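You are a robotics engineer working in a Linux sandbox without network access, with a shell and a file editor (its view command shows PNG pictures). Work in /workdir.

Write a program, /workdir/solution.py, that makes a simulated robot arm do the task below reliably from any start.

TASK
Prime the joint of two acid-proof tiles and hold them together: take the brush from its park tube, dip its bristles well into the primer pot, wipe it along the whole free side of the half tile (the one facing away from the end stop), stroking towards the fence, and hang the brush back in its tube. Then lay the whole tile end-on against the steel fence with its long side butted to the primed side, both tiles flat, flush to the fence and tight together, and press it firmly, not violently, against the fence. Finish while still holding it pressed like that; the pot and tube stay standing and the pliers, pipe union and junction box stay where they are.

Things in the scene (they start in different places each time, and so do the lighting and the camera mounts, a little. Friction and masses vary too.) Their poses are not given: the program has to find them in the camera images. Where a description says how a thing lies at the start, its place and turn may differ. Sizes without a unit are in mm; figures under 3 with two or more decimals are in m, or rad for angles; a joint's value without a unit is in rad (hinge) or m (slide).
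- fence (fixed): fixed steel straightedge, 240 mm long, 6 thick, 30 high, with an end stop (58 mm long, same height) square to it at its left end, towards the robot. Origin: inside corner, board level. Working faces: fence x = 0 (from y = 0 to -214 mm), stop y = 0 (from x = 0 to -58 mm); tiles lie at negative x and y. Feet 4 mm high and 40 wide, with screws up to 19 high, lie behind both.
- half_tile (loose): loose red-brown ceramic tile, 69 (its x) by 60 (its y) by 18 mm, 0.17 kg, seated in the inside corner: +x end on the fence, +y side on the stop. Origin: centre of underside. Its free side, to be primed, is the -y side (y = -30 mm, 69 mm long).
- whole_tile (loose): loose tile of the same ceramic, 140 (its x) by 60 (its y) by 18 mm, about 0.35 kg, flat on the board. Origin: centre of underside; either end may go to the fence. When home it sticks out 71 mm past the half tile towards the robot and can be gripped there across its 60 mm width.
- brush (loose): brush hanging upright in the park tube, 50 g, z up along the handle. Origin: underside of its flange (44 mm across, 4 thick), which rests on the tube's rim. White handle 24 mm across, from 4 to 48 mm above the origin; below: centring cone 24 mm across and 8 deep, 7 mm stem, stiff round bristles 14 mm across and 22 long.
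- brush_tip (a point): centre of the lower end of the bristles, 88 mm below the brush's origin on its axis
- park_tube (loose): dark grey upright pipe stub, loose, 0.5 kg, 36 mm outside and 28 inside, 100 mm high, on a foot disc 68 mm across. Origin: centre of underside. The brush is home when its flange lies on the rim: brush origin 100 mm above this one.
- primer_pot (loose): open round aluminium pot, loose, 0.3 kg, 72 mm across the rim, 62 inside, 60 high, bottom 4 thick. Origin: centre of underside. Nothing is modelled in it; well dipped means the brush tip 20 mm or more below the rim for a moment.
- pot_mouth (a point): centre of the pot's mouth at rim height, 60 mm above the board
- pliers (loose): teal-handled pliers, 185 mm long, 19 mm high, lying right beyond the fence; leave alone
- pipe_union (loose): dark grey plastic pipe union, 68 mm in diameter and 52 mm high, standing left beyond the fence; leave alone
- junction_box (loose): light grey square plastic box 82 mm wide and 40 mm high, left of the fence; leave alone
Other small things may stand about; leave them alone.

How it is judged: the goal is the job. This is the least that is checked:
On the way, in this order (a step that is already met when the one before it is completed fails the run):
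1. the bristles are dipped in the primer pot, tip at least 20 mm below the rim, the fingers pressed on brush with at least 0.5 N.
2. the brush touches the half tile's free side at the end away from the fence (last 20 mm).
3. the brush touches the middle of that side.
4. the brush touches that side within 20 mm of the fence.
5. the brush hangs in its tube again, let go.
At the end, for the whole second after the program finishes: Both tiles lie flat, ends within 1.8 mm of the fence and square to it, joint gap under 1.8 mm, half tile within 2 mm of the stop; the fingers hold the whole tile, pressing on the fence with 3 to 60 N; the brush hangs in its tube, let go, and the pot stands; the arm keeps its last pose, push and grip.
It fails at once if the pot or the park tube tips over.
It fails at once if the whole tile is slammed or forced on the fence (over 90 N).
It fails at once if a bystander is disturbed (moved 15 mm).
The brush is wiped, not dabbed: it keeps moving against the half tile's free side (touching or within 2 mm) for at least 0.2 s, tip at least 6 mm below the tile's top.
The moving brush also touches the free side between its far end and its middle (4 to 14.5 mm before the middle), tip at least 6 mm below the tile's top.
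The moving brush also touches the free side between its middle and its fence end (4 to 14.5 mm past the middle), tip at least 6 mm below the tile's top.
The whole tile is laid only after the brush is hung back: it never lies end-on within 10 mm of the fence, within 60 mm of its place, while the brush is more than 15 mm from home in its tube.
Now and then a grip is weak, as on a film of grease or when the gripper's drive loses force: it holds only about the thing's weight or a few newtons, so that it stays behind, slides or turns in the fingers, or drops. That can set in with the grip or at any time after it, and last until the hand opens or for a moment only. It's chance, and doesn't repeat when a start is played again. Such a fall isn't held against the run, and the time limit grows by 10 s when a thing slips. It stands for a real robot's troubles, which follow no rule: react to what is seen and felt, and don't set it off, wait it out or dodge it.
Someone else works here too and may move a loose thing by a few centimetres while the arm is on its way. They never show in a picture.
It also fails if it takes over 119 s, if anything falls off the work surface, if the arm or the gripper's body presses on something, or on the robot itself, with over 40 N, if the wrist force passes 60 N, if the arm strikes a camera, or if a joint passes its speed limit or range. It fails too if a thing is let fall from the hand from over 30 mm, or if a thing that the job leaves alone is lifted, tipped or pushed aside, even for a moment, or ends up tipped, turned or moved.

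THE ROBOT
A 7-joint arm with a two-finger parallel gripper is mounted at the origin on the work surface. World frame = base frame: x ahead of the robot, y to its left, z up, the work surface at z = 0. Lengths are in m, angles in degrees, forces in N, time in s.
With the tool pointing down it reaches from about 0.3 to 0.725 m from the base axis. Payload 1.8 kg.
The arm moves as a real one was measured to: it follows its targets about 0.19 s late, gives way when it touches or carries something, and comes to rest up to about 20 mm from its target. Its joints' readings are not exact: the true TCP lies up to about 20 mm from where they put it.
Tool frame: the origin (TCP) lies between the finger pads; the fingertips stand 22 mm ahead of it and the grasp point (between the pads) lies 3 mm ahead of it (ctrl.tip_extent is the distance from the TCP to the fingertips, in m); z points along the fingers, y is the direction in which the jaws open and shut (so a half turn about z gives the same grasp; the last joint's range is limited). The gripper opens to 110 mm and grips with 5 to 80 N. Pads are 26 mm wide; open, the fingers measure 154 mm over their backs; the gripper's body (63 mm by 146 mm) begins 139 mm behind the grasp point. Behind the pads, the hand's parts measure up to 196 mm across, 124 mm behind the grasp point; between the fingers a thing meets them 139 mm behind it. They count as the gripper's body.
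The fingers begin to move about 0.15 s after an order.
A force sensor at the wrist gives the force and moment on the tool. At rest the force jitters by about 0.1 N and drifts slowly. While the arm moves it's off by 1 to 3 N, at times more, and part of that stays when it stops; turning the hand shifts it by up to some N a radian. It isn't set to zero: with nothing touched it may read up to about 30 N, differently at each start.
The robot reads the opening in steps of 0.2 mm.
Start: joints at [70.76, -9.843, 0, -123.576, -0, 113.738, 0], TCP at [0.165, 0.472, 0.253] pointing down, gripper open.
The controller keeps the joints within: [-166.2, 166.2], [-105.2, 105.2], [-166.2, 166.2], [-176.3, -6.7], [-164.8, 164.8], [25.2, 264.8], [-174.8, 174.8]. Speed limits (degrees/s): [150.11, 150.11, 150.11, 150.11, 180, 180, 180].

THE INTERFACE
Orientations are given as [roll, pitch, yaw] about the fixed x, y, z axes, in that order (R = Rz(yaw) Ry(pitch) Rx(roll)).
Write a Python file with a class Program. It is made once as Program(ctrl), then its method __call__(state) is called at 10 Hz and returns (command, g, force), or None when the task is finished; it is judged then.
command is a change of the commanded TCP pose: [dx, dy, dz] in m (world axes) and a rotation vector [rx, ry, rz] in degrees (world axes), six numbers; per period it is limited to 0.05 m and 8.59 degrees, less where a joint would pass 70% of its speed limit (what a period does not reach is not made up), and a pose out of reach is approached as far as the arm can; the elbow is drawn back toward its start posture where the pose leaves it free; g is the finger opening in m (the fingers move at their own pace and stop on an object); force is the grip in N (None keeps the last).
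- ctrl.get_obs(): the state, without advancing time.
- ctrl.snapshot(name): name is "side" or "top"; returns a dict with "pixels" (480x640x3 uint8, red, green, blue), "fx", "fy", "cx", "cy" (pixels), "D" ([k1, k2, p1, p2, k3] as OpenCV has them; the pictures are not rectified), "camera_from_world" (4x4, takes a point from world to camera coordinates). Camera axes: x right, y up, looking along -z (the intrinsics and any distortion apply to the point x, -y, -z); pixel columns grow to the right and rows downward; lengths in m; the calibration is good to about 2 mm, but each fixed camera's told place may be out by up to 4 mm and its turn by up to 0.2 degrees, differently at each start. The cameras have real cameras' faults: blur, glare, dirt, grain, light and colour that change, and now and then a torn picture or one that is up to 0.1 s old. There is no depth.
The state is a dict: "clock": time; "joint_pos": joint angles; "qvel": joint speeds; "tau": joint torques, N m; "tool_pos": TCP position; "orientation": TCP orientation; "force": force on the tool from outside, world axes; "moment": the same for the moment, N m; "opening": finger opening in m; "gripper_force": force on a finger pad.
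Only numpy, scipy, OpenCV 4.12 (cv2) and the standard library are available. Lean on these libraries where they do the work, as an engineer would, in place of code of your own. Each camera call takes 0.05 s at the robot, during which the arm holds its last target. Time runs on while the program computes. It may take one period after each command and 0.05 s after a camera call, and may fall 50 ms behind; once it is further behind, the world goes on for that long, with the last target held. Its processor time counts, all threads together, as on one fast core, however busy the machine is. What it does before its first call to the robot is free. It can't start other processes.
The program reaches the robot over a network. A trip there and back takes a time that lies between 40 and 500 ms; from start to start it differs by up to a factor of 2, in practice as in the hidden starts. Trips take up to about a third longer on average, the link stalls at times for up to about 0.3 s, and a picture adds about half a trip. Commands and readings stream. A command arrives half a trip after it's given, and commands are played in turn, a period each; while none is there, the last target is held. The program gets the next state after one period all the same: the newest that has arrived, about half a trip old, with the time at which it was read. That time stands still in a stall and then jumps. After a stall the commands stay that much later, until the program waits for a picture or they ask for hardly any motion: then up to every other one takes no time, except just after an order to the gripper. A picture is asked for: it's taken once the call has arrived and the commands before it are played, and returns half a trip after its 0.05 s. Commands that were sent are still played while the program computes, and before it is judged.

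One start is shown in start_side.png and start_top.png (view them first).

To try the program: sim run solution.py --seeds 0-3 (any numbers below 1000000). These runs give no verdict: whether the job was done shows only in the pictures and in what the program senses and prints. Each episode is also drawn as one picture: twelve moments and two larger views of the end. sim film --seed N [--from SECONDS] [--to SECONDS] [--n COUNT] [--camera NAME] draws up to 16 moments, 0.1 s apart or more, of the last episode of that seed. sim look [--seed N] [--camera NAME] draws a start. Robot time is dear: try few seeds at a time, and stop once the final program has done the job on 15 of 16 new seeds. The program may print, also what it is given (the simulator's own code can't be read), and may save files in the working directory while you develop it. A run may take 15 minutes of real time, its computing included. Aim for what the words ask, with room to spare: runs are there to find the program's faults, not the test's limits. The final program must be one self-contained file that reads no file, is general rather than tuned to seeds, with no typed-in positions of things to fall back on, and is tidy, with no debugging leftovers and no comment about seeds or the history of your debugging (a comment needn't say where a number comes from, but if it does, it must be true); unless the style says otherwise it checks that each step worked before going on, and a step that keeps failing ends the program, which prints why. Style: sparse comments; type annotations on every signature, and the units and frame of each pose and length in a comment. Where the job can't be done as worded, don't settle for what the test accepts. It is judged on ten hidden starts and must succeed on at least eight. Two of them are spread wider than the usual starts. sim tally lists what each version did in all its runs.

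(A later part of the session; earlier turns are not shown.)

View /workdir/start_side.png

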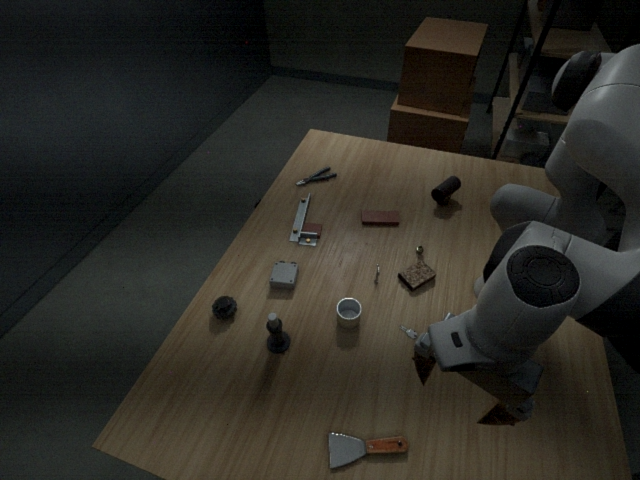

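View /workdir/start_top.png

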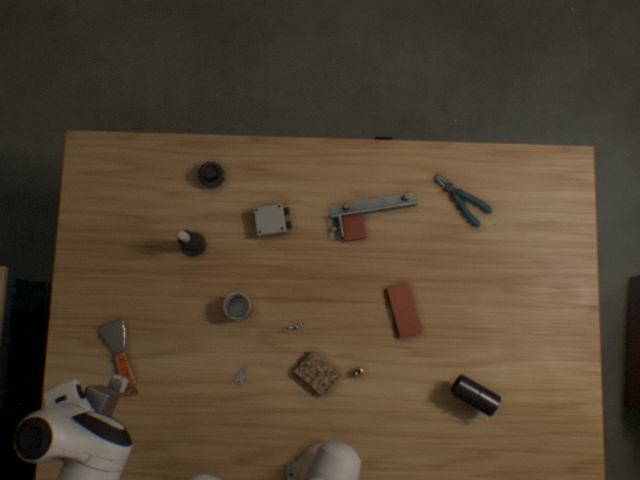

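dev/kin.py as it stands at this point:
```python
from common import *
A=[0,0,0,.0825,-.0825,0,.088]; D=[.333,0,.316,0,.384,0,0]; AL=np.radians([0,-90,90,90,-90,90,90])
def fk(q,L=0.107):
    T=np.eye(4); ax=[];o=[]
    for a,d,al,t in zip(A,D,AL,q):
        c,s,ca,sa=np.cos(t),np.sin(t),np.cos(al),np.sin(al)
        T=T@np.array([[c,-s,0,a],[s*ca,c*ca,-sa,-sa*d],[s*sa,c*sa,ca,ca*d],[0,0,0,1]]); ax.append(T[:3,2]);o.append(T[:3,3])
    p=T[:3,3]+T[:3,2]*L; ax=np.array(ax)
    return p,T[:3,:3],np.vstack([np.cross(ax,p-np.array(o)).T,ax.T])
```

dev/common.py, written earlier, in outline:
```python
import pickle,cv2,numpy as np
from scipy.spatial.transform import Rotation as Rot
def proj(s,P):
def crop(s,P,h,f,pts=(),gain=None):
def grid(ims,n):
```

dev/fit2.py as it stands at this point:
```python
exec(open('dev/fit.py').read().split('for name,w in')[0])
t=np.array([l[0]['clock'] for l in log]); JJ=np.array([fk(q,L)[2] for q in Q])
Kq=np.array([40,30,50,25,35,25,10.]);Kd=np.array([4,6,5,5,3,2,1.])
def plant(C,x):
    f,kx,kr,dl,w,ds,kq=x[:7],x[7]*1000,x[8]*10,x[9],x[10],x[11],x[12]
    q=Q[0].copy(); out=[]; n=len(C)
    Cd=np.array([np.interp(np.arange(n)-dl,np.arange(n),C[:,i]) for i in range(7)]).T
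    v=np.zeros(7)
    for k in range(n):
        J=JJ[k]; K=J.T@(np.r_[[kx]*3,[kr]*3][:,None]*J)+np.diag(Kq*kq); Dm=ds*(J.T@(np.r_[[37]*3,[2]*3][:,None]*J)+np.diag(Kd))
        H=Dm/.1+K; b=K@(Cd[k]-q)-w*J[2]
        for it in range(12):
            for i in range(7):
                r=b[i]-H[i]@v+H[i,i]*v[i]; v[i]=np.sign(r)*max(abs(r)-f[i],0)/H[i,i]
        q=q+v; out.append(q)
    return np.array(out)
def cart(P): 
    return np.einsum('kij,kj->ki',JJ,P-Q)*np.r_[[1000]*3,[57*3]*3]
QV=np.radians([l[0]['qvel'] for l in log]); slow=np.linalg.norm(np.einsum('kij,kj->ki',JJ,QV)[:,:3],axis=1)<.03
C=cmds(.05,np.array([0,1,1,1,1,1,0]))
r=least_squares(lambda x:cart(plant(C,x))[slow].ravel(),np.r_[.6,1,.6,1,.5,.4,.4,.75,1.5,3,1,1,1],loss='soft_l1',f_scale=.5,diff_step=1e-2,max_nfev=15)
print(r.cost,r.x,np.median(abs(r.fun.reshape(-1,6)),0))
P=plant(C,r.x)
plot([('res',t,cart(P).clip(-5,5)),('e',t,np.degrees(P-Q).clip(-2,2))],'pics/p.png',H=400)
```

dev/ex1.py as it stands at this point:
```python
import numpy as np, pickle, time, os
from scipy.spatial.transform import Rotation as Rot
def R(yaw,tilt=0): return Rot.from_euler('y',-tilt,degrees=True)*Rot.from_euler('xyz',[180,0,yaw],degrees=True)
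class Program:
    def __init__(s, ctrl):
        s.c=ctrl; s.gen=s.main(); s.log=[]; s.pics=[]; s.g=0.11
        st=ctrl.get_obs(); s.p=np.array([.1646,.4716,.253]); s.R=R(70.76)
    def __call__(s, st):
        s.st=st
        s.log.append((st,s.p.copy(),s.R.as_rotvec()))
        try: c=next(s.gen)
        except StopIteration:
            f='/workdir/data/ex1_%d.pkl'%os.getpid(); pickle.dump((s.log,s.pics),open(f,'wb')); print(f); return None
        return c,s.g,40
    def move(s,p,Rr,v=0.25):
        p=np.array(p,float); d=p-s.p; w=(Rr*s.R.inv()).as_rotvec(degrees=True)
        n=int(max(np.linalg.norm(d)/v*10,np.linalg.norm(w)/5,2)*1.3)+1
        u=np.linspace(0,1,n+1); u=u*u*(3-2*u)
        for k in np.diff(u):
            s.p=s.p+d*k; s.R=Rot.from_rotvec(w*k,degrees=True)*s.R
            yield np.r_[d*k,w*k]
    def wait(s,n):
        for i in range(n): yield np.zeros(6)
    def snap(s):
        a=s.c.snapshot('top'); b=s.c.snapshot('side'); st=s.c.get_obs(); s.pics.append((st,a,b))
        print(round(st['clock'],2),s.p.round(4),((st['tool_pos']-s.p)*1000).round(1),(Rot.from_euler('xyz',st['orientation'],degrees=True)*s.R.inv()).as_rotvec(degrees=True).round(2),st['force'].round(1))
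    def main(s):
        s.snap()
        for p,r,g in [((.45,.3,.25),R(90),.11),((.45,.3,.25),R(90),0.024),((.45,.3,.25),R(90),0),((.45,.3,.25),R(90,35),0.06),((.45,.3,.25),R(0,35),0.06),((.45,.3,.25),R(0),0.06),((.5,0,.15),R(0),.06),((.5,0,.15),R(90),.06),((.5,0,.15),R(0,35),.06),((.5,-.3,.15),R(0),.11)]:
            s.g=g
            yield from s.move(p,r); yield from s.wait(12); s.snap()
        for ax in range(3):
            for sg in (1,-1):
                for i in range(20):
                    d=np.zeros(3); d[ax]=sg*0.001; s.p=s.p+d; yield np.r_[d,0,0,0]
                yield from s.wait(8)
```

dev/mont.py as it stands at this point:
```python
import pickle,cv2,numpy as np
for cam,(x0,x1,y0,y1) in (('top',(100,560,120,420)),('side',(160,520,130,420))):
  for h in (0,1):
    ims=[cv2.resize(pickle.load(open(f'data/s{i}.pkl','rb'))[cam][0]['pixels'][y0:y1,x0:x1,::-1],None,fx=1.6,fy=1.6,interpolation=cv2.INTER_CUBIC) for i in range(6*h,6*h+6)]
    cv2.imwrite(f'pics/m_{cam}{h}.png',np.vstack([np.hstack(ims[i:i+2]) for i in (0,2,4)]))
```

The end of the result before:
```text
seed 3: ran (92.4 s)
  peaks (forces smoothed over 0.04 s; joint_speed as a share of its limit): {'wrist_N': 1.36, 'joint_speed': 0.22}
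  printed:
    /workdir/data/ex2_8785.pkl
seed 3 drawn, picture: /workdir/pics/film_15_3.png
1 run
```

```bash
cd /workdir; cat > dev/fit3.py <<'E'
from kin import *
from scipy.optimize import least_squares
np.set_printoptions(precision=3,suppress=True,linewidth=160)
log,pics=pickle.load(open(f'data/ex2_8785.pkl','rb'));L=.3263
Q=np.radians([l[0]['joint_pos'] for l in log]);QV=np.radians([l[0]['qvel'] for l in log]);TAU=np.array([l[0]['tau'] for l in log]);t=np.array([l[0]['clock'] for l in log])
def Y(q):
    T=np.eye(4); fr=[]
    for a,d,al,th in zip(A,D,AL,q):
        c,s,ca,sa=np.cos(th),np.sin(th),np.cos(al),np.sin(al)
        T=T@np.array([[c,-s,0,a],[s*ca,c*ca,-sa,-sa*d],[s*sa,c*sa,ca,ca*d],[0,0,0,1]]); fr.append(T)
    y=np.zeros((7,28))
    for l in range(7):
        for j in range(l+1):
            z=fr[j][:3,2]; y[j,4*l]=np.cross(z,fr[l][:3,3]-fr[j][:3,3])[2]
            y[j,4*l+1:4*l+4]=np.cross(z,fr[l][:3,:3].T)[:,2]
    return y*9.81
YY=np.array([Y(q) for q in Q]); JJ=np.array([fk(q,L)[2] for q in Q])
slow=(abs(QV).max(1)<np.radians(15))
rows=[];b=[]
for k in np.where(slow)[0]:
    for j in range(7):
        if abs(QV[k,j])>np.radians(.6):
            e=np.eye(7)[j]; rows.append(np.r_[YY[k,j],e*np.sign(QV[k,j]),e*QV[k,j],e]); b.append(TAU[k,j])
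rows=np.array(rows);b=np.array(b); th=np.linalg.solve(rows.T@rows+1e-3*np.eye(49),rows.T@b)
print('f',th[28:35],'b',th[35:42],'off',th[42:],(rows@th-b).std())
U=TAU-YY@th[:28]-th[42:]
E=np.array([np.r_[l[1]-l[0]['tool_pos'],(Rot.from_rotvec(l[2])*Rot.from_euler('xyz',l[0]['orientation'],degrees=True).inv()).as_rotvec()] for l in log])
Tg=np.array([l[1] for l in log]); rest=np.array([k>6 and np.allclose(Tg[k],Tg[k-6]) for k in range(len(log))])
def pred(x):
    return np.array([J@np.linalg.solve(J.T@(np.r_[[x[7]]*3,[x[8]]*3][:,None]*J)+np.diag(x[:7]),u+J[2]*x[9]+x[10:17]) for J,u in zip(JJ[rest],U[rest])])
W=np.r_[[1000]*3,[170]*3]
for x0 in (np.r_[40,30,50,25,35,25,10,750,15,0,[0]*7],):
    r=least_squares(lambda x:((pred(x)-E[rest])*W).ravel(),x0,loss='soft_l1')
    print(r.x,r.fun.reshape(-1,6).std(0),(E[rest]*W).std(0))
plot([('u%d'%j,t[:450],np.c_[U[:450,j].clip(-2,2),np.degrees(QV[:450,j]).clip(-2,2)]) for j in range(7)],'pics/p.png',H=170)
E
python3 dev/fit3.py
```

View /workdir/pics/p.png

```text
f [1.021 1.297 0.668 1.011 0.833 0.732 0.539] b [-3.065 -1.251  4.762 -0.511 -0.239 -0.117 -0.044] off [-0.138  1.15   0.232  1.393 -0.049  0.679  0.   ] 0.20587579328792005
[190.752  52.15  239.03   35.479  29.21   22.205  13.203 177.359   9.784  -0.003   0.15   -1.137  -0.434   0.669  -0.155  -0.097  -0.021] [1.101 0.789 1.714 0.384 0.48  0.407] [4.386 3.758 2.277 2.503 2.366 3.057]
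```

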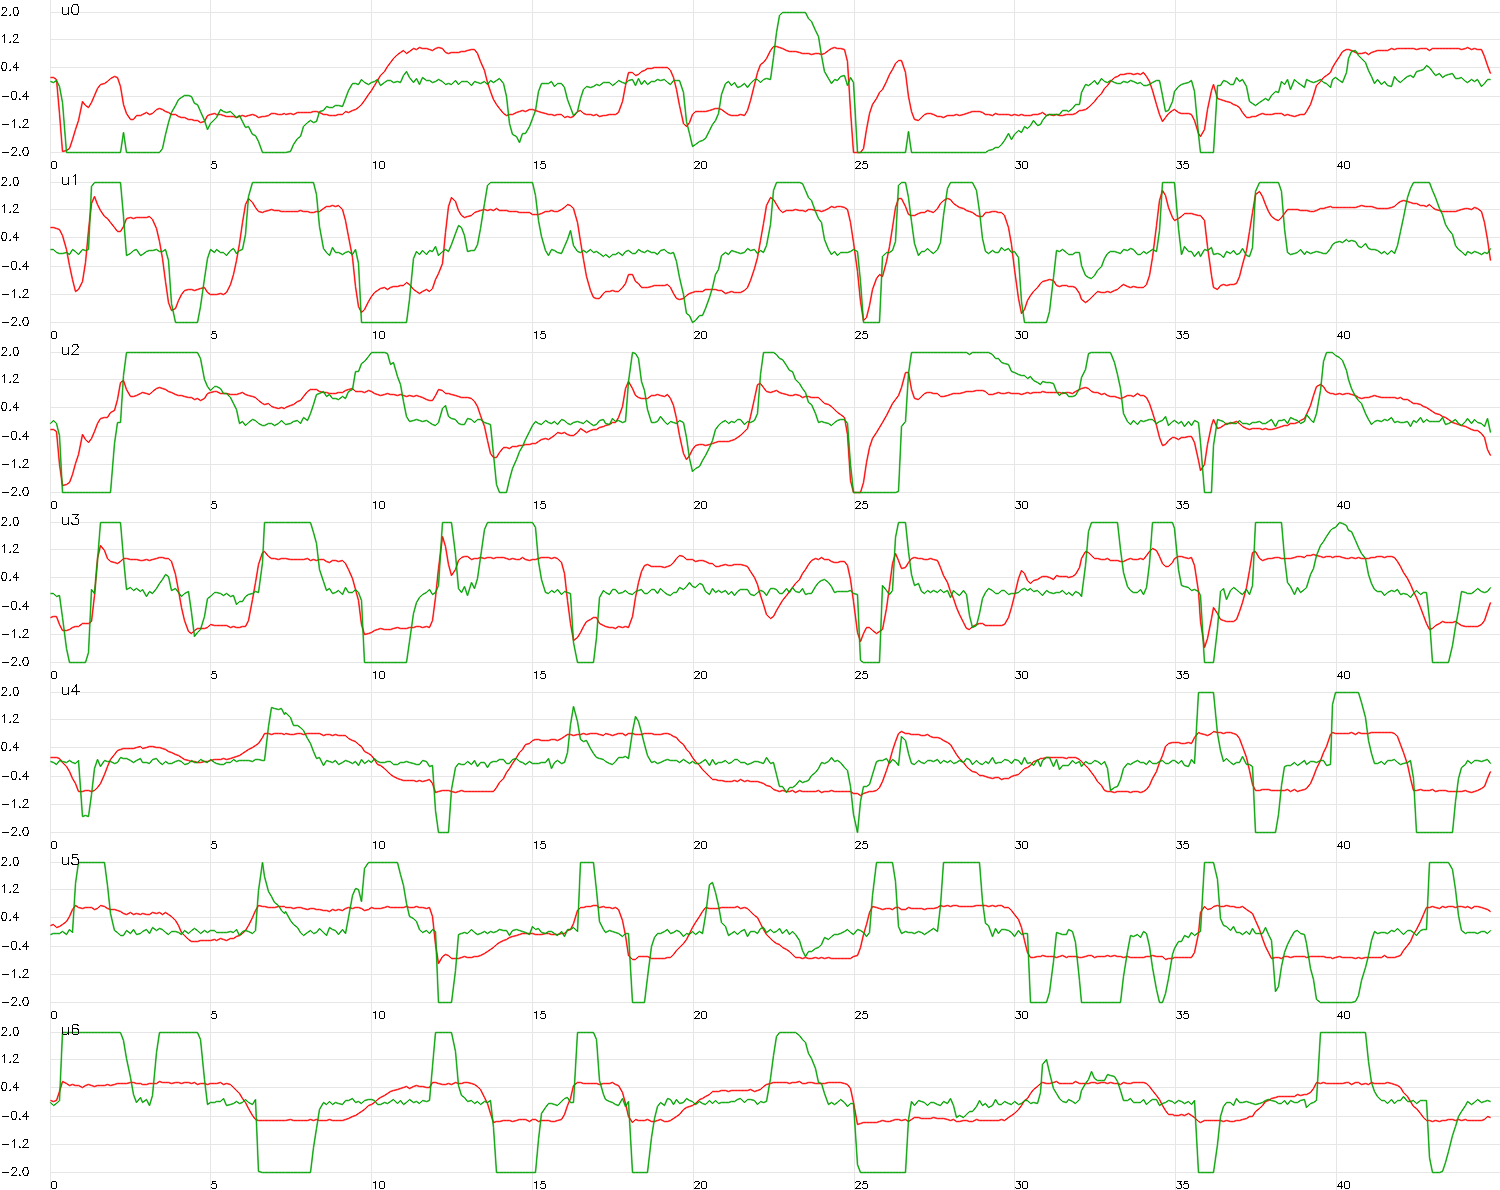

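```bash
cd /workdir; cat > dev/fit4.py <<'E'
exec(open('dev/fit3.py').read().split('def pred')[0])
W=np.r_[[1000]*3,[170]*3]
Kd=np.array([4,6,5,5,3,2,1.])
idx=np.where(rest)[0]
def pred(x,g=True):
    J=JJ[idx]; K=np.einsum('kai,a,kaj->kij',J,np.r_[[x[7]]*3,[x[8]]*3],J)+np.diag(x[:7])
    u=U[idx]+x[9]*Kd*QV[idx]+x[10]*np.einsum('kai,a,kaj,kj->ki',J,np.r_[[37]*3,[2]*3],J,QV[idx])
    u=u+(YY[idx]@x[18:46] if g else J[:,2]*x[18])+x[11:18]
    return np.einsum('kij,kj->ki',J,np.linalg.solve(K,u[...,None])[...,0])
for g in (True,False):
    x0=np.r_[40,30,50,25,35,25,10,400,15,1,1,[0]*35]
    r=least_squares(lambda x:np.r_[((pred(x,g)-E[idx])*W).ravel(),x[18:]*.5,x[11:18]*.1],x0,loss='soft_l1',x_scale='jac')
    print(r.x[:19],r.fun[:len(idx)*6].reshape(-1,6).std(0))
J=JJ[400];x=r.x;K=J.T@(np.r_[[x[7]]*3,[x[8]]*3][:,None]*J)+np.diag(x[:7]);print(np.degrees(Q[400]));print(J@np.linalg.solve(K,J.T)*1000); print(J@np.linalg.solve(K,np.diag([.9,1.2,.8,1,.83,.73,.54]))*1000)
E
python3 dev/fit4.py
```

```text
f [1.021 1.297 0.668 1.011 0.833 0.732 0.539] b [-3.065 -1.251  4.762 -0.511 -0.239 -0.117 -0.044] off [-0.138  1.15   0.232  1.393 -0.049  0.679  0.   ] 0.20587579328792005
[191.008  48.291 245.038  33.084  28.986  20.739  12.201 187.289  11.681   1.288   1.124  -0.493   1.735   0.288   2.352   1.45   -4.955  -0.02   -0.   ] [0.913 0.65  1.511 0.278 0.408 0.33 ]
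[175.366  53.717 255.045  37.092  29.512  22.456  13.059 177.199  10.45    2.347   0.854  -0.101  -0.983  -0.059   0.543  -0.162  -0.126  -0.019   0.28 ] [0.994 0.797 1.616 0.347 0.449 0.38 ]
[  -0.272    5.84    -0.73  -110.626    0.452  114.767   -2.025]
[[ 2.561 -0.004  0.808 -0.066 -6.021 -0.022]
 [-0.004  2.628 -0.008  3.426  0.058  0.638]
 [ 0.808 -0.008  3.143 -0.022 -3.96  -0.002]
 [-0.066  3.426 -0.022 16.949  0.075 -5.035]
 [-6.021  0.058 -3.96   0.075 21.233 -0.064]
 [-0.022  0.638 -0.002 -5.035 -0.064 46.734]]
[[  0.026   1.773   0.016   2.805   0.068   3.426   0.006]
 [  1.537  -0.03    0.943  -0.041   3.08   -0.072   0.319]
 [ -0.002  -4.362  -0.002   2.72   -0.007  -1.748   0.01 ]
 [ -1.515  -0.02   -0.682  -0.07   15.628  -0.266  -3.18 ]
 [  0.017   5.537   0.008  -0.039  -0.265 -12.101   0.179]
 [  2.294   0.004   1.407   0.045  -5.912  -0.083 -21.21 ]]
```

```bash
cd /workdir; cat > dev/ex3.py <<'E'
E
python3 - <<'E'
s=open('dev/ex1.py').read().split('    def main')[0].replace('ex1_','ex3_')
s+='''    def main(s):
        s.snap()
        V=lambda yaw,tx,ty: Rot.from_euler('xy',[tx,-ty],degrees=True)*R(yaw)
        for p,r,g in [((.4,.42,.42),V(90,45,0),.06),((.4,.42,.42),V(0,45,0),.06),((.45,.3,.25),V(90,0,0),.06),((.45,.3,.25),V(60,25,20),.06),((.6,.3,.25),V(30,0,30),.06),((.62,.2,.2),V(80,0,0),.06),((.55,0,.15),V(45,0,30),.06),((.55,0,.1),V(60,0,0),.06),((.55,0,.1),V(0,0,0),.06),((.5,-.3,.15),V(0,0,30),.09),((.5,-.3,.15),V(0,0,0),.09)]:
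            s.g=g
            yield from s.move(p,r,.35); yield from s.wait(6); s.snap()
'''
open('dev/ex3.py','w').write(s)
E
sim run dev/ex3.py --seeds 5,7,9 | grep -E "seed|pkl"
```

```text
seed 5: ran (31.94 s, 0.09 s of it while the program computed)
    /workdir/data/ex3_9547.pkl
seed 7: ran (35.43 s)
    /workdir/data/ex3_9545.pkl
seed 9: ran (36.33 s)
    /workdir/data/ex3_9546.pkl
seed 5 drawn, picture: /workdir/pics/film_18_5.png
seed 7 drawn, picture: /workdir/pics/film_18_7.png
seed 9 drawn, picture: /workdir/pics/film_18_9.png
```

```bash
cd /workdir; cat > dev/v3.py <<'E'
from common import *
ims=[]
for f in ('9547','9545'):
    log,pics=pickle.load(open(f'data/ex3_{f}.pkl','rb'))
    for k,c,h in ((1,2,90),(2,2,90),(4,1,60)):
        p=pics[k];st=p[0]; R=Rot.from_euler('xyz',st['orientation'],degrees=True).as_matrix(); o=st['opening']/2
        pts=[st['tool_pos']+R@[x,y,.022] for x in (-.013,.013) for y in (-o,o)]+[st['tool_pos']+R@[x,y,z] for x in (-.0315,.0315) for y in (-.073,.073) for z in (-.136,-.21)]
        ims.append(crop(p[c],st['tool_pos']-R[:,2]*.08,h,330/h,pts))
cv2.imwrite(f'pics/z.png',grid(ims,3))
E
python3 dev/v3.py
```

View /workdir/pics/z.png

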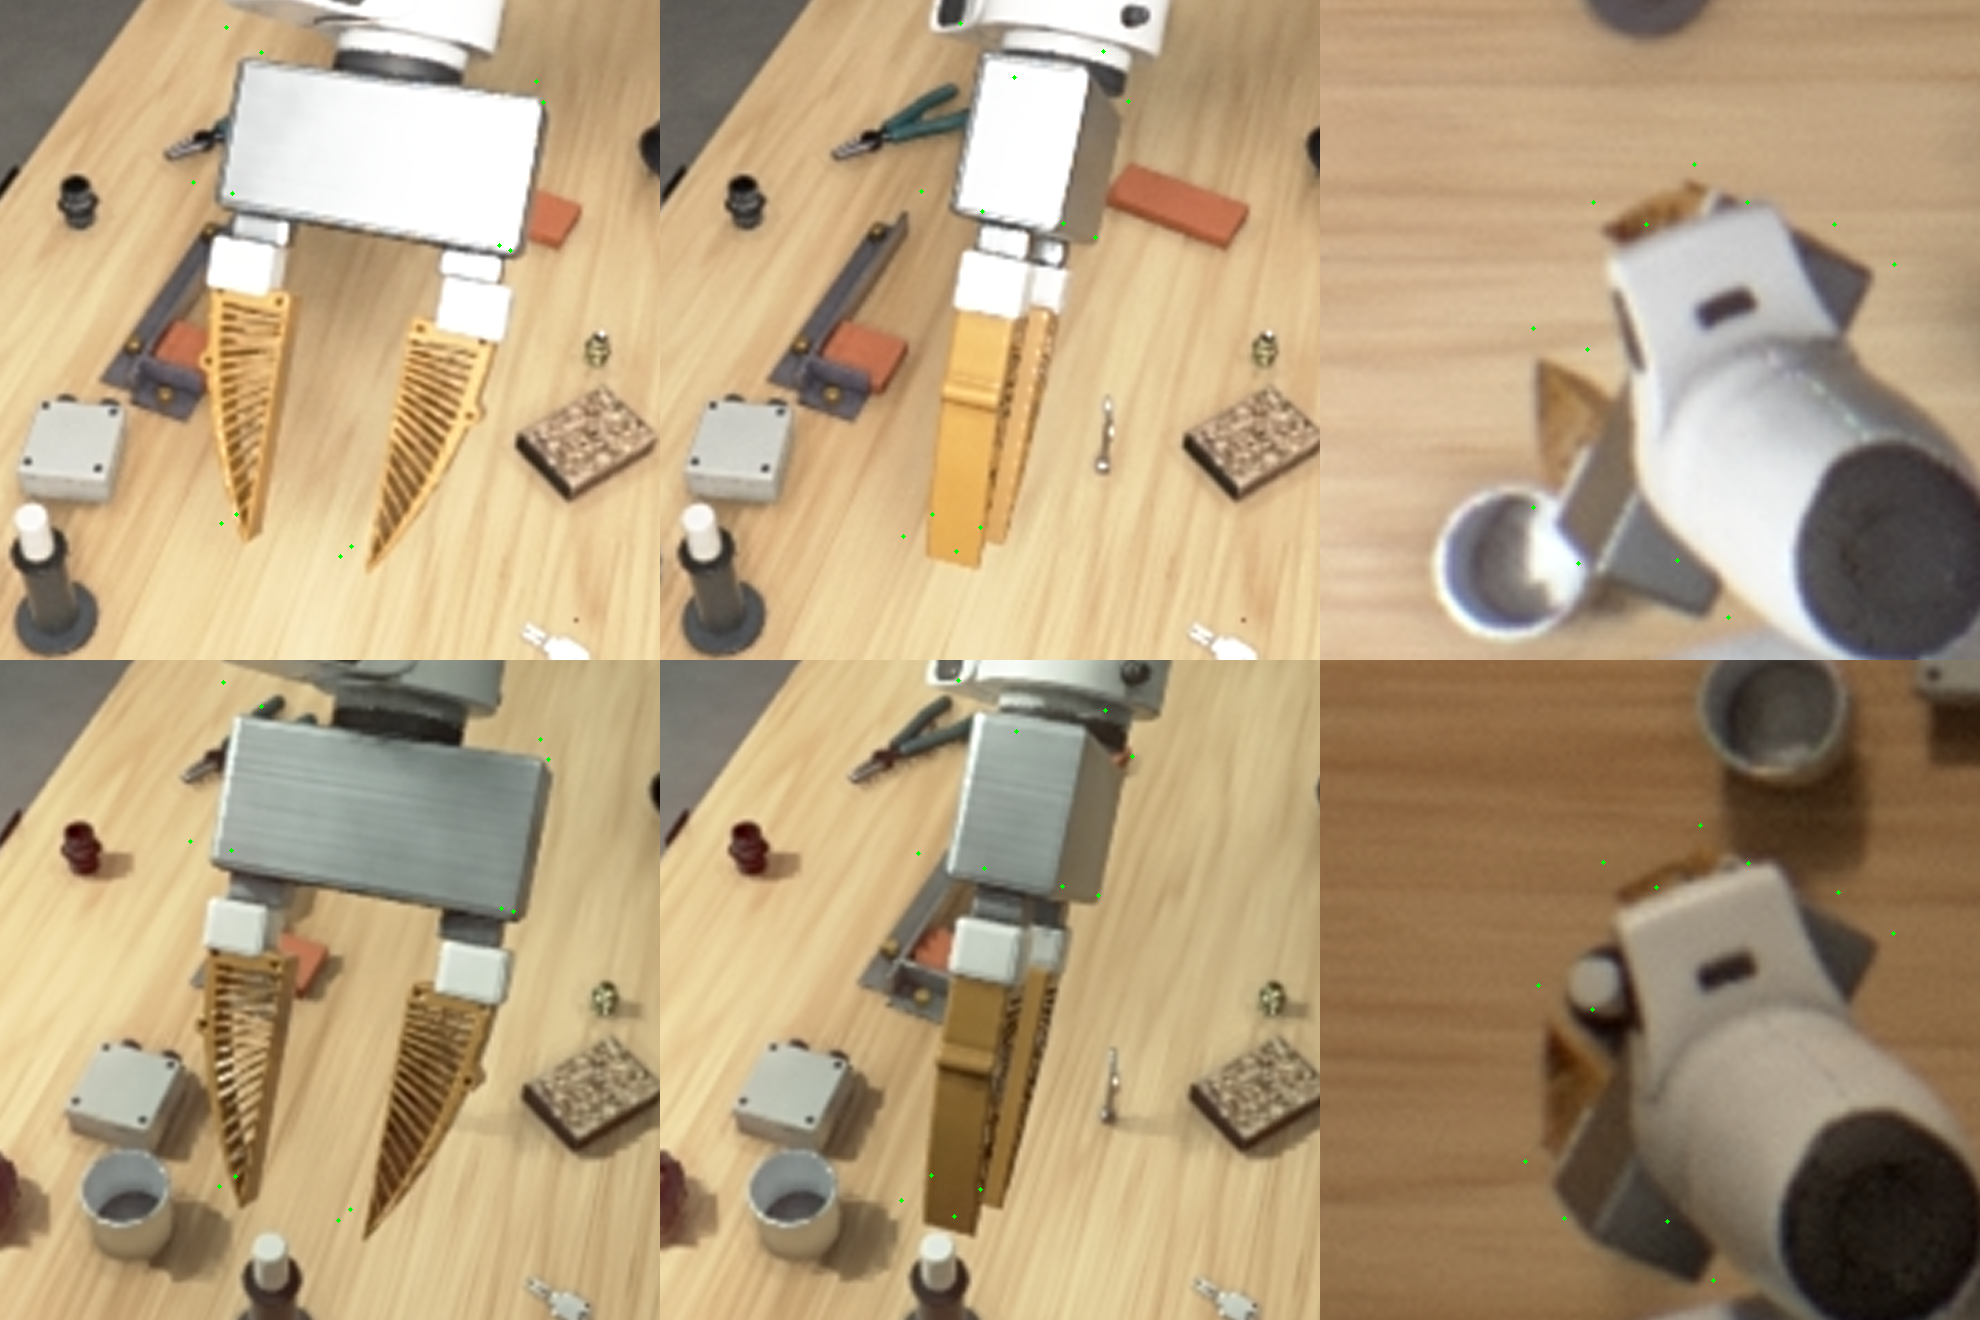

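```bash
cd /workdir; cat > dev/part1.py <<'E'
"""Prime the joint of two tiles and press them together against the fence.

Lengths are in m, angles in rad, forces in N. A pose is a 4x4 matrix that takes points from a body's
frame to the world (robot base) frame, unless a comment names other frames.
"""
from __future__ import annotations

from collections import deque
from functools import lru_cache
from itertools import product
from typing import Any, Callable, Generator, Iterable, Sequence

import cv2
import numpy as np
from scipy.spatial import ConvexHull
from scipy.spatial.transform import Rotation

cv2.setNumThreads(1)
Array = np.ndarray
Steps = Generator[Array, None, Any]
MM, DEG, PERIOD = 1e-3, np.pi / 180, 0.1


# ---------------------------------------------------------------- geometry

def pose(xyz: Sequence[float] = (0, 0, 0), rotvec: Sequence[float] = (0, 0, 0)) -> Array:
    """xyz (m) and rotvec (rad) are in the parent frame."""
    out = np.eye(4)
    out[:3, :3] = cv2.Rodrigues(np.array(rotvec, float))[0]
    out[:3, 3] = xyz
    return out


def apply(frame: Array, points: Any) -> Array:
    """Takes points (m) from a frame to its parent."""
    return np.asarray(points) @ frame[:3, :3].T + frame[:3, 3]


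def shifted(frame: Array, twist: Array) -> Array:
    """Moves a pose by [shift (m), turn about its own origin (rad)], world axes."""
    out = pose(frame[:3, 3] + twist[:3], twist[3:])
    out[:3, :3] = out[:3, :3] @ frame[:3, :3]
    return out


def between(start: Array, end: Array) -> Array:
    """The twist (m, rad, world axes) that takes one pose to the other."""
    turn = Rotation.from_matrix(end[:3, :3] @ start[:3, :3].T).as_rotvec()
    return np.r_[end[:3, 3] - start[:3, 3], turn]


def down(xyz: Sequence[float], yaw: float) -> Array:
    """Tool pose pointing straight down at xyz (m, world), turned by yaw (rad)."""
    return pose(xyz, (0, 0, yaw)) @ np.diag([1.0, -1, -1, 1])


LINKS = ((0, .333, 0), (0, 0, -90), (0, .316, 90), (.0825, 0, 90),
         (-.0825, .384, -90), (0, 0, 90), (.088, 0, 90))  # modified DH: a (m), d (m), alpha (degrees)
TOOL_LENGTH = 0.3263  # m, last joint frame to TCP


def joint_frames(joints: Array) -> list[Array]:
    """World poses of the seven joints and, last, of the TCP."""
    frame, frames = np.eye(4), []
    for (a, d, alpha), angle in zip(LINKS, joints):
        c, s, ca, sa = np.cos(angle), np.sin(angle), np.cos(alpha * DEG), np.sin(alpha * DEG)
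        frame = frame @ np.array([[c, -s, 0, a], [s * ca, c * ca, -sa, -sa * d],
                                  [s * sa, c * sa, ca, ca * d], [0, 0, 0, 1]])
        frames.append(frame)
    return frames + [frame @ pose((0, 0, TOOL_LENGTH))]


def jacobian(joints: Array) -> Array:
    """TCP twist (m, rad, world axes) per joint angle (rad)."""
    frames = np.array(joint_frames(joints))
    axes = frames[:7, :3, 2]
    return np.vstack([np.cross(axes, frames[7, :3, 3] - frames[:7, :3, 3]).T, axes.T])


class Solid:
    """A convex part with points sampled along its edges (m, body frame)."""

    def __init__(self, corners_mm: Any, drawn: bool = True) -> None:
        corners = np.asarray(corners_mm, float) * MM
        hull = ConvexHull(corners)
        self.planes = np.unique(hull.equations.round(7), axis=0)
        rows = [np.zeros((0, 12))]
        for face, others in enumerate(hull.neighbors if drawn else ()):
            for k, other in enumerate(others):
                normals = hull.equations[[face, other], :3]
                if other > face and normals[0] @ normals[1] < 0.9999:
                    a, b = corners[np.delete(hull.simplices[face], k)]
                    length = np.linalg.norm(b - a)
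                    count = max(1, round(length / (5 * MM)))
                    along = (np.arange(count)[:, None] + 0.5) / count
                    rest = np.r_[(b - a) / length, normals.ravel()]
                    rows.append(np.c_[a + along * (b - a), np.tile(rest, (count, 1))])
        self.points, self.tangents, self.left, self.right = np.hsplit(np.vstack(rows), 4)
        self.sharp = np.sum(self.left * self.right, axis=1) < 0.7

    def outline(self, eye: Array) -> Array:
        """Which edge points show from eye (m, body frame)."""
        rays = eye - self.points
        left, right = np.sum(rays * self.left, axis=1) > 0, np.sum(rays * self.right, axis=1) > 0
        return (left != right) | (left & self.sharp)

    def hides(self, points: Array, eye: Array) -> Array:
        """Which points lie in or behind this part, seen from eye (m, body frame)."""
        outside = points @ self.planes[:, :3].T + self.planes[:, 3] + 0.2 * MM
        rate = (eye - points) @ self.planes[:, :3].T + 1e-12
        cross = -outside / rate
        enter = np.where(rate < 0, cross, 0).max(axis=1, initial=0)
        return enter < np.where(rate > 0, cross, 1).min(axis=1, initial=1)


def box(x: Sequence[float], y: Sequence[float], z: Sequence[float], drawn: bool = True) -> Solid:
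    """Extents in mm, body frame."""
    return Solid(list(product(x, y, z)), drawn)


def cylinder(diameter: float, z: Sequence[float], x: float = 0, y: float = 0, drawn: bool = True) -> Solid:
    """Upright cylinder; mm, body frame."""
    angles = np.linspace(0, 2 * np.pi, int(np.clip(diameter * 0.6, 12, 40)), endpoint=False)
    ring = (diameter / 2 + 0.1) * np.c_[np.cos(angles), np.sin(angles)] + (x, y)
    return Solid([(*point, height) for point in ring for height in z], drawn)


HP = dict(bx=30, by=70, b0=-137, b1=-207, f0=-96, f1=22, w0=35, w1=33, z1=-60, w2=20, z2=-18, w3=1.5, fx=13,
          mx=15, m0=10, m1=42, mz=-121, inner=0)
def hand_parts(opening_mm: int, h=HP) -> list[Solid]:
    parts = [box((-h['bx'], h['bx']), (-h['by'], h['by']), (h['b1'], h['b0'])), cylinder(92, (-420, -222), drawn=False),
             Solid([(u * .7071 - v * .7071, u * .7071 + v * .7071, z) for u in (0, 88) for v in (-32, 32) for z in (-275, -225)], False)]
    profile = ((h['inner'], h['f0']), (h['w0'], h['f0']), (h['w1'], h['z1']), (h['w2'], h['z2']), (h['w3'], h['f1']), (h['inner'], h['f1']))
    for side in (-1, 1):
        parts.append(Solid([(x, side * (opening_mm / 2 + y), z) for x in (-h['fx'], h['fx']) for y, z in profile]))
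        parts.append(box((-h['mx'], h['mx']), side * (opening_mm / 2 + np.array([h['m0'], h['m1']])), (h['mz'], h['f0'])))
    return parts


# ---------------------------------------------------------------- vision

class Shot:
    """A picture, its edge maps and the arm's readings when it was taken."""

    def __init__(self, camera: str, data: dict, state: dict) -> None:
        self.camera, self.data = camera, data
        self.joints = np.radians(state["joint_pos"])
        self.opening = state["opening"]  # m
        image = cv2.GaussianBlur(data["pixels"].astype(np.float32), (0, 0), 0.6) + 3
        board = np.array(list(product(np.linspace(.35, .75, 15), np.linspace(-.4, .4, 25), [0])))  # m, world
        wood = np.median(sample(image, self.project(data["camera_from_world"], board)), axis=0)
        self.colour = image / wood
        light = cv2.blur(cv2.transform(self.colour, np.full((1, 3), 1 / 3)), (25, 25))
        mix = np.array([[1 / 3, 1 / 3, 1 / 3], [1.6, -1.6, 0], [-.4, -.4, .8]])
        features = cv2.transform(self.colour, mix) / light[..., None]
        gx, gy = (cv2.Scharr(features, -1, *order, scale=1 / 32) for order in ((1, 0), (0, 1)))
        self.tensor = cv2.merge([cv2.transform(p, np.ones((1, 3))) for p in (gx * gx, gy * gy, gx * gy)])
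        xx, yy, xy = cv2.split(self.tensor)
        self.direction = cv2.merge([xx - yy, 2 * xy]) / (xx + yy + EDGE_FLOOR ** 2)[..., None]

    def project(self, camera_from_body: Array, points: Array) -> Array:
        """Pixels of points (m, body frame)."""
        local = apply(camera_from_body, points)
        plane = local[..., :2] * (1, -1) / -local[..., 2:]
        r2 = np.sum(plane ** 2, axis=-1, keepdims=True)
        data = self.data
        k1, k2, _, _, k3 = data["D"]
        return plane * (1 + r2 * (k1 + r2 * (k2 + r2 * k3))) * (data["fx"], data["fy"]) + (data["cx"], data["cy"])

    def agreement(self, pixels: Array, normals: Array) -> Array:
        """How well the picture's edges match an outline (last axes: point, xy), from -1 to 1."""
        doubled = np.c_[normals[:, 0] ** 2 - normals[:, 1] ** 2, 2 * normals[:, 0] * normals[:, 1]]
        found = sample(self.direction, pixels)
        return found.reshape(*found.shape[:-2], -1) @ doubled.ravel().astype(np.float32) / len(normals)

    def edge_offsets(self, pixels: Array, normals: Array, reach: float) -> tuple[Array, Array]:
        """Distance (pixels, along the normals) to the best edge near each point, and its weight."""
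        steps = np.arange(-reach - 0.5, reach + 0.6, 0.5)
        tensor = sample(self.tensor, pixels[:, None] + steps[:, None] * normals[:, None], cv2.INTER_CUBIC)
        nx, ny = normals[:, :1], normals[:, 1:]
        across = tensor[..., 0] * nx * nx + tensor[..., 1] * ny * ny + 2 * tensor[..., 2] * nx * ny
        slope = np.sqrt(np.maximum(across, 0))
        before, at, after = slope[:, :-2], slope[:, 1:-1], slope[:, 2:]
        clean = np.clip((2 * across - tensor[..., 0] - tensor[..., 1]), 0, None) / (np.abs(across) + EDGE_FLOOR ** 2)
        weight = clean[:, 1:-1] * ((at >= before) & (at > after))
        pick = np.arange(len(pixels)), np.argmax(weight * np.exp(-(steps[1:-1] / reach) ** 2), axis=1)
        fine = 0.25 * (before - after)[pick] / np.minimum((before - 2 * at + after)[pick], -1e-9)
        return steps[1:-1][pick[1]] + np.clip(fine, -0.25, 0.25), weight[pick]


EDGE_FLOOR = 0.04  # relative contrast per pixel below which an edge fades out


def sample(image: Array, pixels: Array, mode: int = cv2.INTER_LINEAR) -> Array:
    grid = pixels.reshape(-1, pixels.shape[-2], 2).astype(np.float32)
    return cv2.remap(image, grid, None, mode).reshape(*pixels.shape[:-1], -1)
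E
cat > dev/hfit.py <<'E'
from common import *
import sys
from part1 import *
from scipy.optimize import least_squares
np.set_printoptions(precision=2,suppress=True,linewidth=170)
def vis(parts,eye):
    P=np.vstack([p.points[p.outline(eye)] for p in parts]);T=np.vstack([p.tangents[p.outline(eye)] for p in parts])
    k=~np.any([p.hides(P,eye) for p in parts],0); return P[k],T[k]
def setup(s,T,h):
    C=s.data['camera_from_world']@T; P,Tn=vis(hand_parts(s.opening*1e3,h),np.linalg.inv(C)[:3,3])
    u=s.project(C,P); t=s.project(C,P+1e-3*Tn)-u; t/=np.linalg.norm(t,axis=1)[:,None]; return P,u,np.c_[-t[:,1],t[:,0]]
def fitpose(s,T,h,coarse=True):
    if coarse:
        P,u,n=setup(s,T,h); g=np.array(list(product(np.arange(-14,15),repeat=2))); sc=s.agreement(u+g[:,None],n); d=g[sc.argmax()]
        C=s.data['camera_from_world']; z=-apply(C@T,P)[:,2].mean(); T=shifted(T,np.r_[C[:3,:3].T@[d[0],-d[1],0]*z/s.data['fx'],0,0,0])
    for reach in (3,2,2):
        P,u,n=setup(s,T,h); o,w=s.edge_offsets(u,n,reach); C=s.data['camera_from_world']
        r=least_squares(lambda x:np.r_[w*(np.sum((s.project(C@shifted(T,x),P)-u)*n,1)-o),x/np.r_[[.005]*3,[.01]*3]],np.zeros(6),loss='cauchy',f_scale=.5,x_scale=1e-3); T=shifted(T,r.x)
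    return T
def draw(s,u,h,f):
    c=(u.max(0)+u.min(0))/2; M=np.array([[f,0,f*(h-c[0])],[0,f,f*(h-c[1])]],float)
    im=cv2.warpAffine(s.data['pixels'][:,:,::-1],M,(int(round(2*h*f)),)*2,flags=cv2.INTER_CUBIC)
    for p in u: cv2.circle(im,tuple((M@np.r_[p,1]).round().astype(int)),1,(0,255,0),-1)
    return im
if __name__=='__main__':
    S=[]
    for f in ('9547','9545','9546'):
        log,pics=pickle.load(open(f'data/ex3_{f}.pkl','rb'))
        for k in (1,2,3,4,5,6): S.append(Shot('side',pics[k][2],pics[k][0]))
    h=dict(HP); Ts=[fitpose(s,joint_frames(s.joints)[7],h) for s in S]
    def score(h): return np.mean([s.agreement(*setup(s,T,h)[1:]) for s,T in zip(S,Ts)])
    def sharp(h):
        v=[]
        for s,T in zip(S,Ts):
            P,u,n=setup(s,T,h); o,w=s.edge_offsets(u,n,2); v.append(np.mean(w*np.exp(-(o/.7)**2)))
        return np.mean(v)
    for it in range(3):
        for k in h:
            if k in('z1','z2','f1','inner'): continue
            c=[h[k]+d*(1.5,1,.5)[it] for d in (-2,-1,0,1,2)]; c=[x for x in c if k!='w3' or x>0]; h[k]=c[int(np.argmax([sharp({**h,k:x}) for x in c]))]
        Ts=[fitpose(s,T,h,False) for s,T in zip(S,Ts)]; print(h,score(h),sharp(h))
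    cv2.imwrite('pics/z.png',grid([draw(S[i],setup(S[i],Ts[i],h)[1],80,4) for i in (0,1,2,6,7,9)],3))
E
time python3 dev/hfit.py
```

View /workdir/pics/z.png

```text
{'bx': 28.5, 'by': 70.0, 'b0': -137.0, 'b1': -205.5, 'f0': -96.0, 'f1': 22, 'w0': 38.0, 'w1': 36.0, 'z1': -60, 'w2': 20.0, 'z2': -18, 'w3': 1.5, 'fx': 13.0, 'mx': 15.0, 'm0': 11.5, 'm1': 39.0, 'mz': -121.0, 'inner': 0} 0.5431996 0.4489101187440625
{'bx': 27.5, 'by': 70.0, 'b0': -137.0, 'b1': -205.5, 'f0': -96.0, 'f1': 22, 'w0': 37.0, 'w1': 37.0, 'z1': -60, 'w2': 20.0, 'z2': -18, 'w3': 1.5, 'fx': 13.0, 'mx': 15.0, 'm0': 11.5, 'm1': 39.0, 'mz': -121.0, 'inner': 0} 0.55387104 0.46775279831513333
{'bx': 27.0, 'by': 70.0, 'b0': -137.0, 'b1': -205.0, 'f0': -96.5, 'f1': 22, 'w0': 36.5, 'w1': 37.0, 'z1': -60, 'w2': 20.5, 'z2': -18, 'w3': 1.5, 'fx': 13.0, 'mx': 15.0, 'm0': 11.5, 'm1': 39.5, 'mz': -120.5, 'inner': 0} 0.56671965 0.4807289750427482

real	1m3.249s
user	1m8.251s
sys	0m1.061s
```

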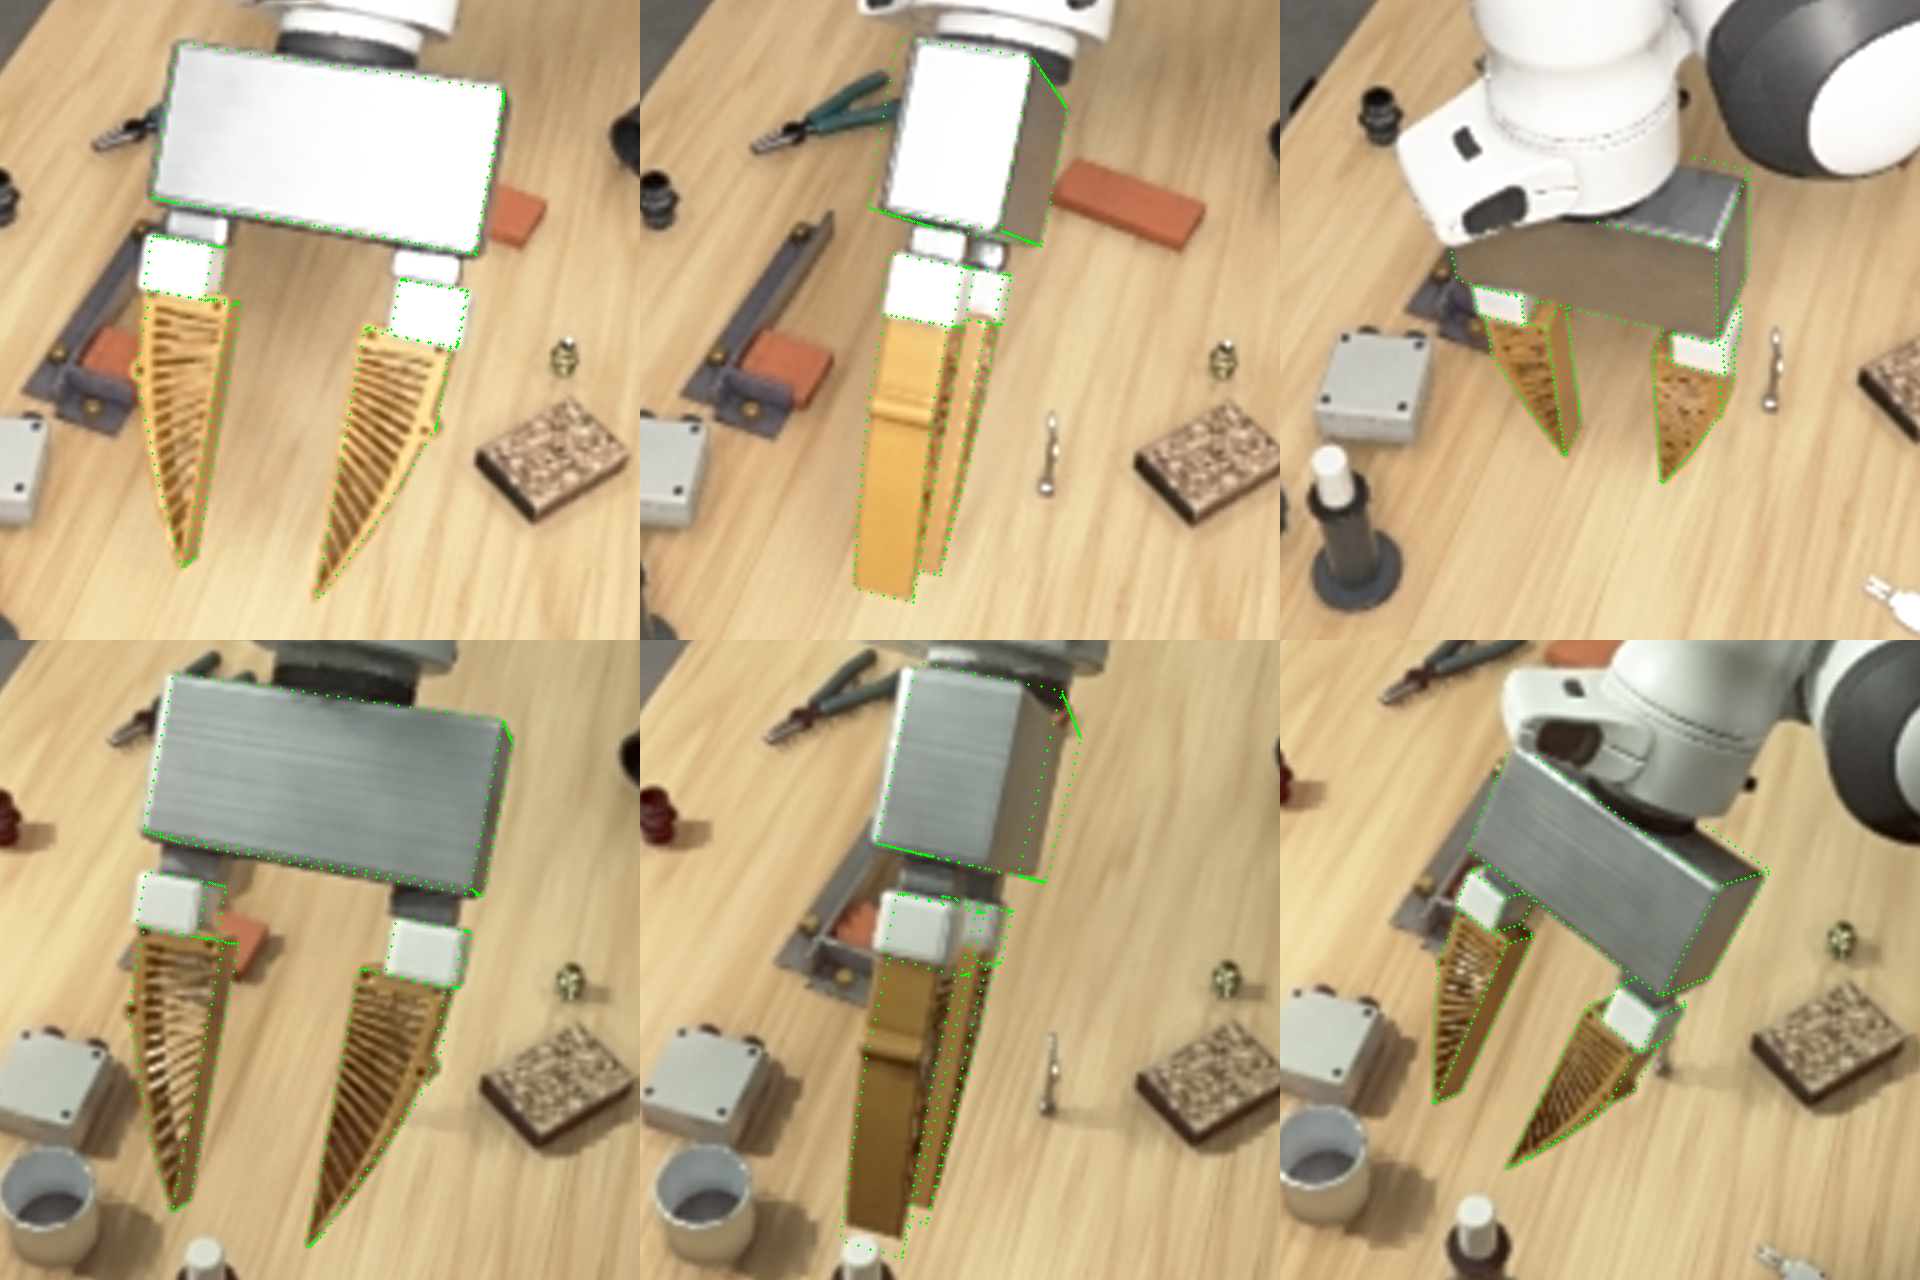

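```bash
cd /workdir; sed -i 's/^HP = .*/HP = dict(bx=24, by=70, b0=-137, b1=-205, f0=-96.5, f1=22, w0=36.5, w1=37, z1=-60, w2=20.5, z2=-18, w3=1.5, fx=13,/; s/mx=15, m0=10, m1=42, mz=-121/mx=15, m0=11.5, m1=39.5, mz=-120.5/' dev/part1.py; python3 dev/hfit.py
cat > dev/rect.py <<'E'
from common import *
ims=[]
for i,(cx,cy,th) in ((0,(.63,.0,0)),(3,(.63,0,0))):
    d=pickle.load(open(f'data/s{i}.pkl','rb'))['top']; im=np.mean([x['pixels'] for x in d],0).astype(np.uint8)
    for z in (.004,):
        X,Y=np.meshgrid(np.arange(.74,.54,-.0004),np.arange(.1,-.26,-.0004),indexing='ij')
        u=proj(d[0],np.c_[X.ravel(),Y.ravel(),X.ravel()*0+z]).reshape(*X.shape,2).astype(np.float32)
        ims.append(cv2.remap(im[:,:,::-1],u,None,cv2.INTER_CUBIC))
cv2.imwrite('pics/z.png',np.hstack(ims))
E
python3 dev/rect.py
```

View /workdir/pics/z.png

```text
{'bx': 24.0, 'by': 70.0, 'b0': -137.0, 'b1': -205.0, 'f0': -96.5, 'f1': 22, 'w0': 36.5, 'w1': 37.0, 'z1': -60, 'w2': 20.5, 'z2': -18, 'w3': 1.5, 'fx': 13.0, 'mx': 13.5, 'm0': 11.5, 'm1': 39.5, 'mz': -120.5, 'inner': 0} 0.62549365 0.543928173851913
{'bx': 24.0, 'by': 70.0, 'b0': -137.0, 'b1': -205.0, 'f0': -96.5, 'f1': 22, 'w0': 36.5, 'w1': 37.0, 'z1': -60, 'w2': 20.5, 'z2': -18, 'w3': 1.5, 'fx': 13.0, 'mx': 13.5, 'm0': 11.5, 'm1': 40.5, 'mz': -120.5, 'inner': 0} 0.62690777 0.5453779152009571
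{'bx': 24.0, 'by': 70.0, 'b0': -137.0, 'b1': -205.0, 'f0': -96.5, 'f1': 22, 'w0': 37.0, 'w1': 37.0, 'z1': -60, 'w2': 21.0, 'z2': -18, 'w3': 1.5, 'fx': 12.5, 'mx': 13.0, 'm0': 11.5, 'm1': 40.5, 'mz': -120.0, 'inner': 0} 0.62854356 0.5530116024856768
```

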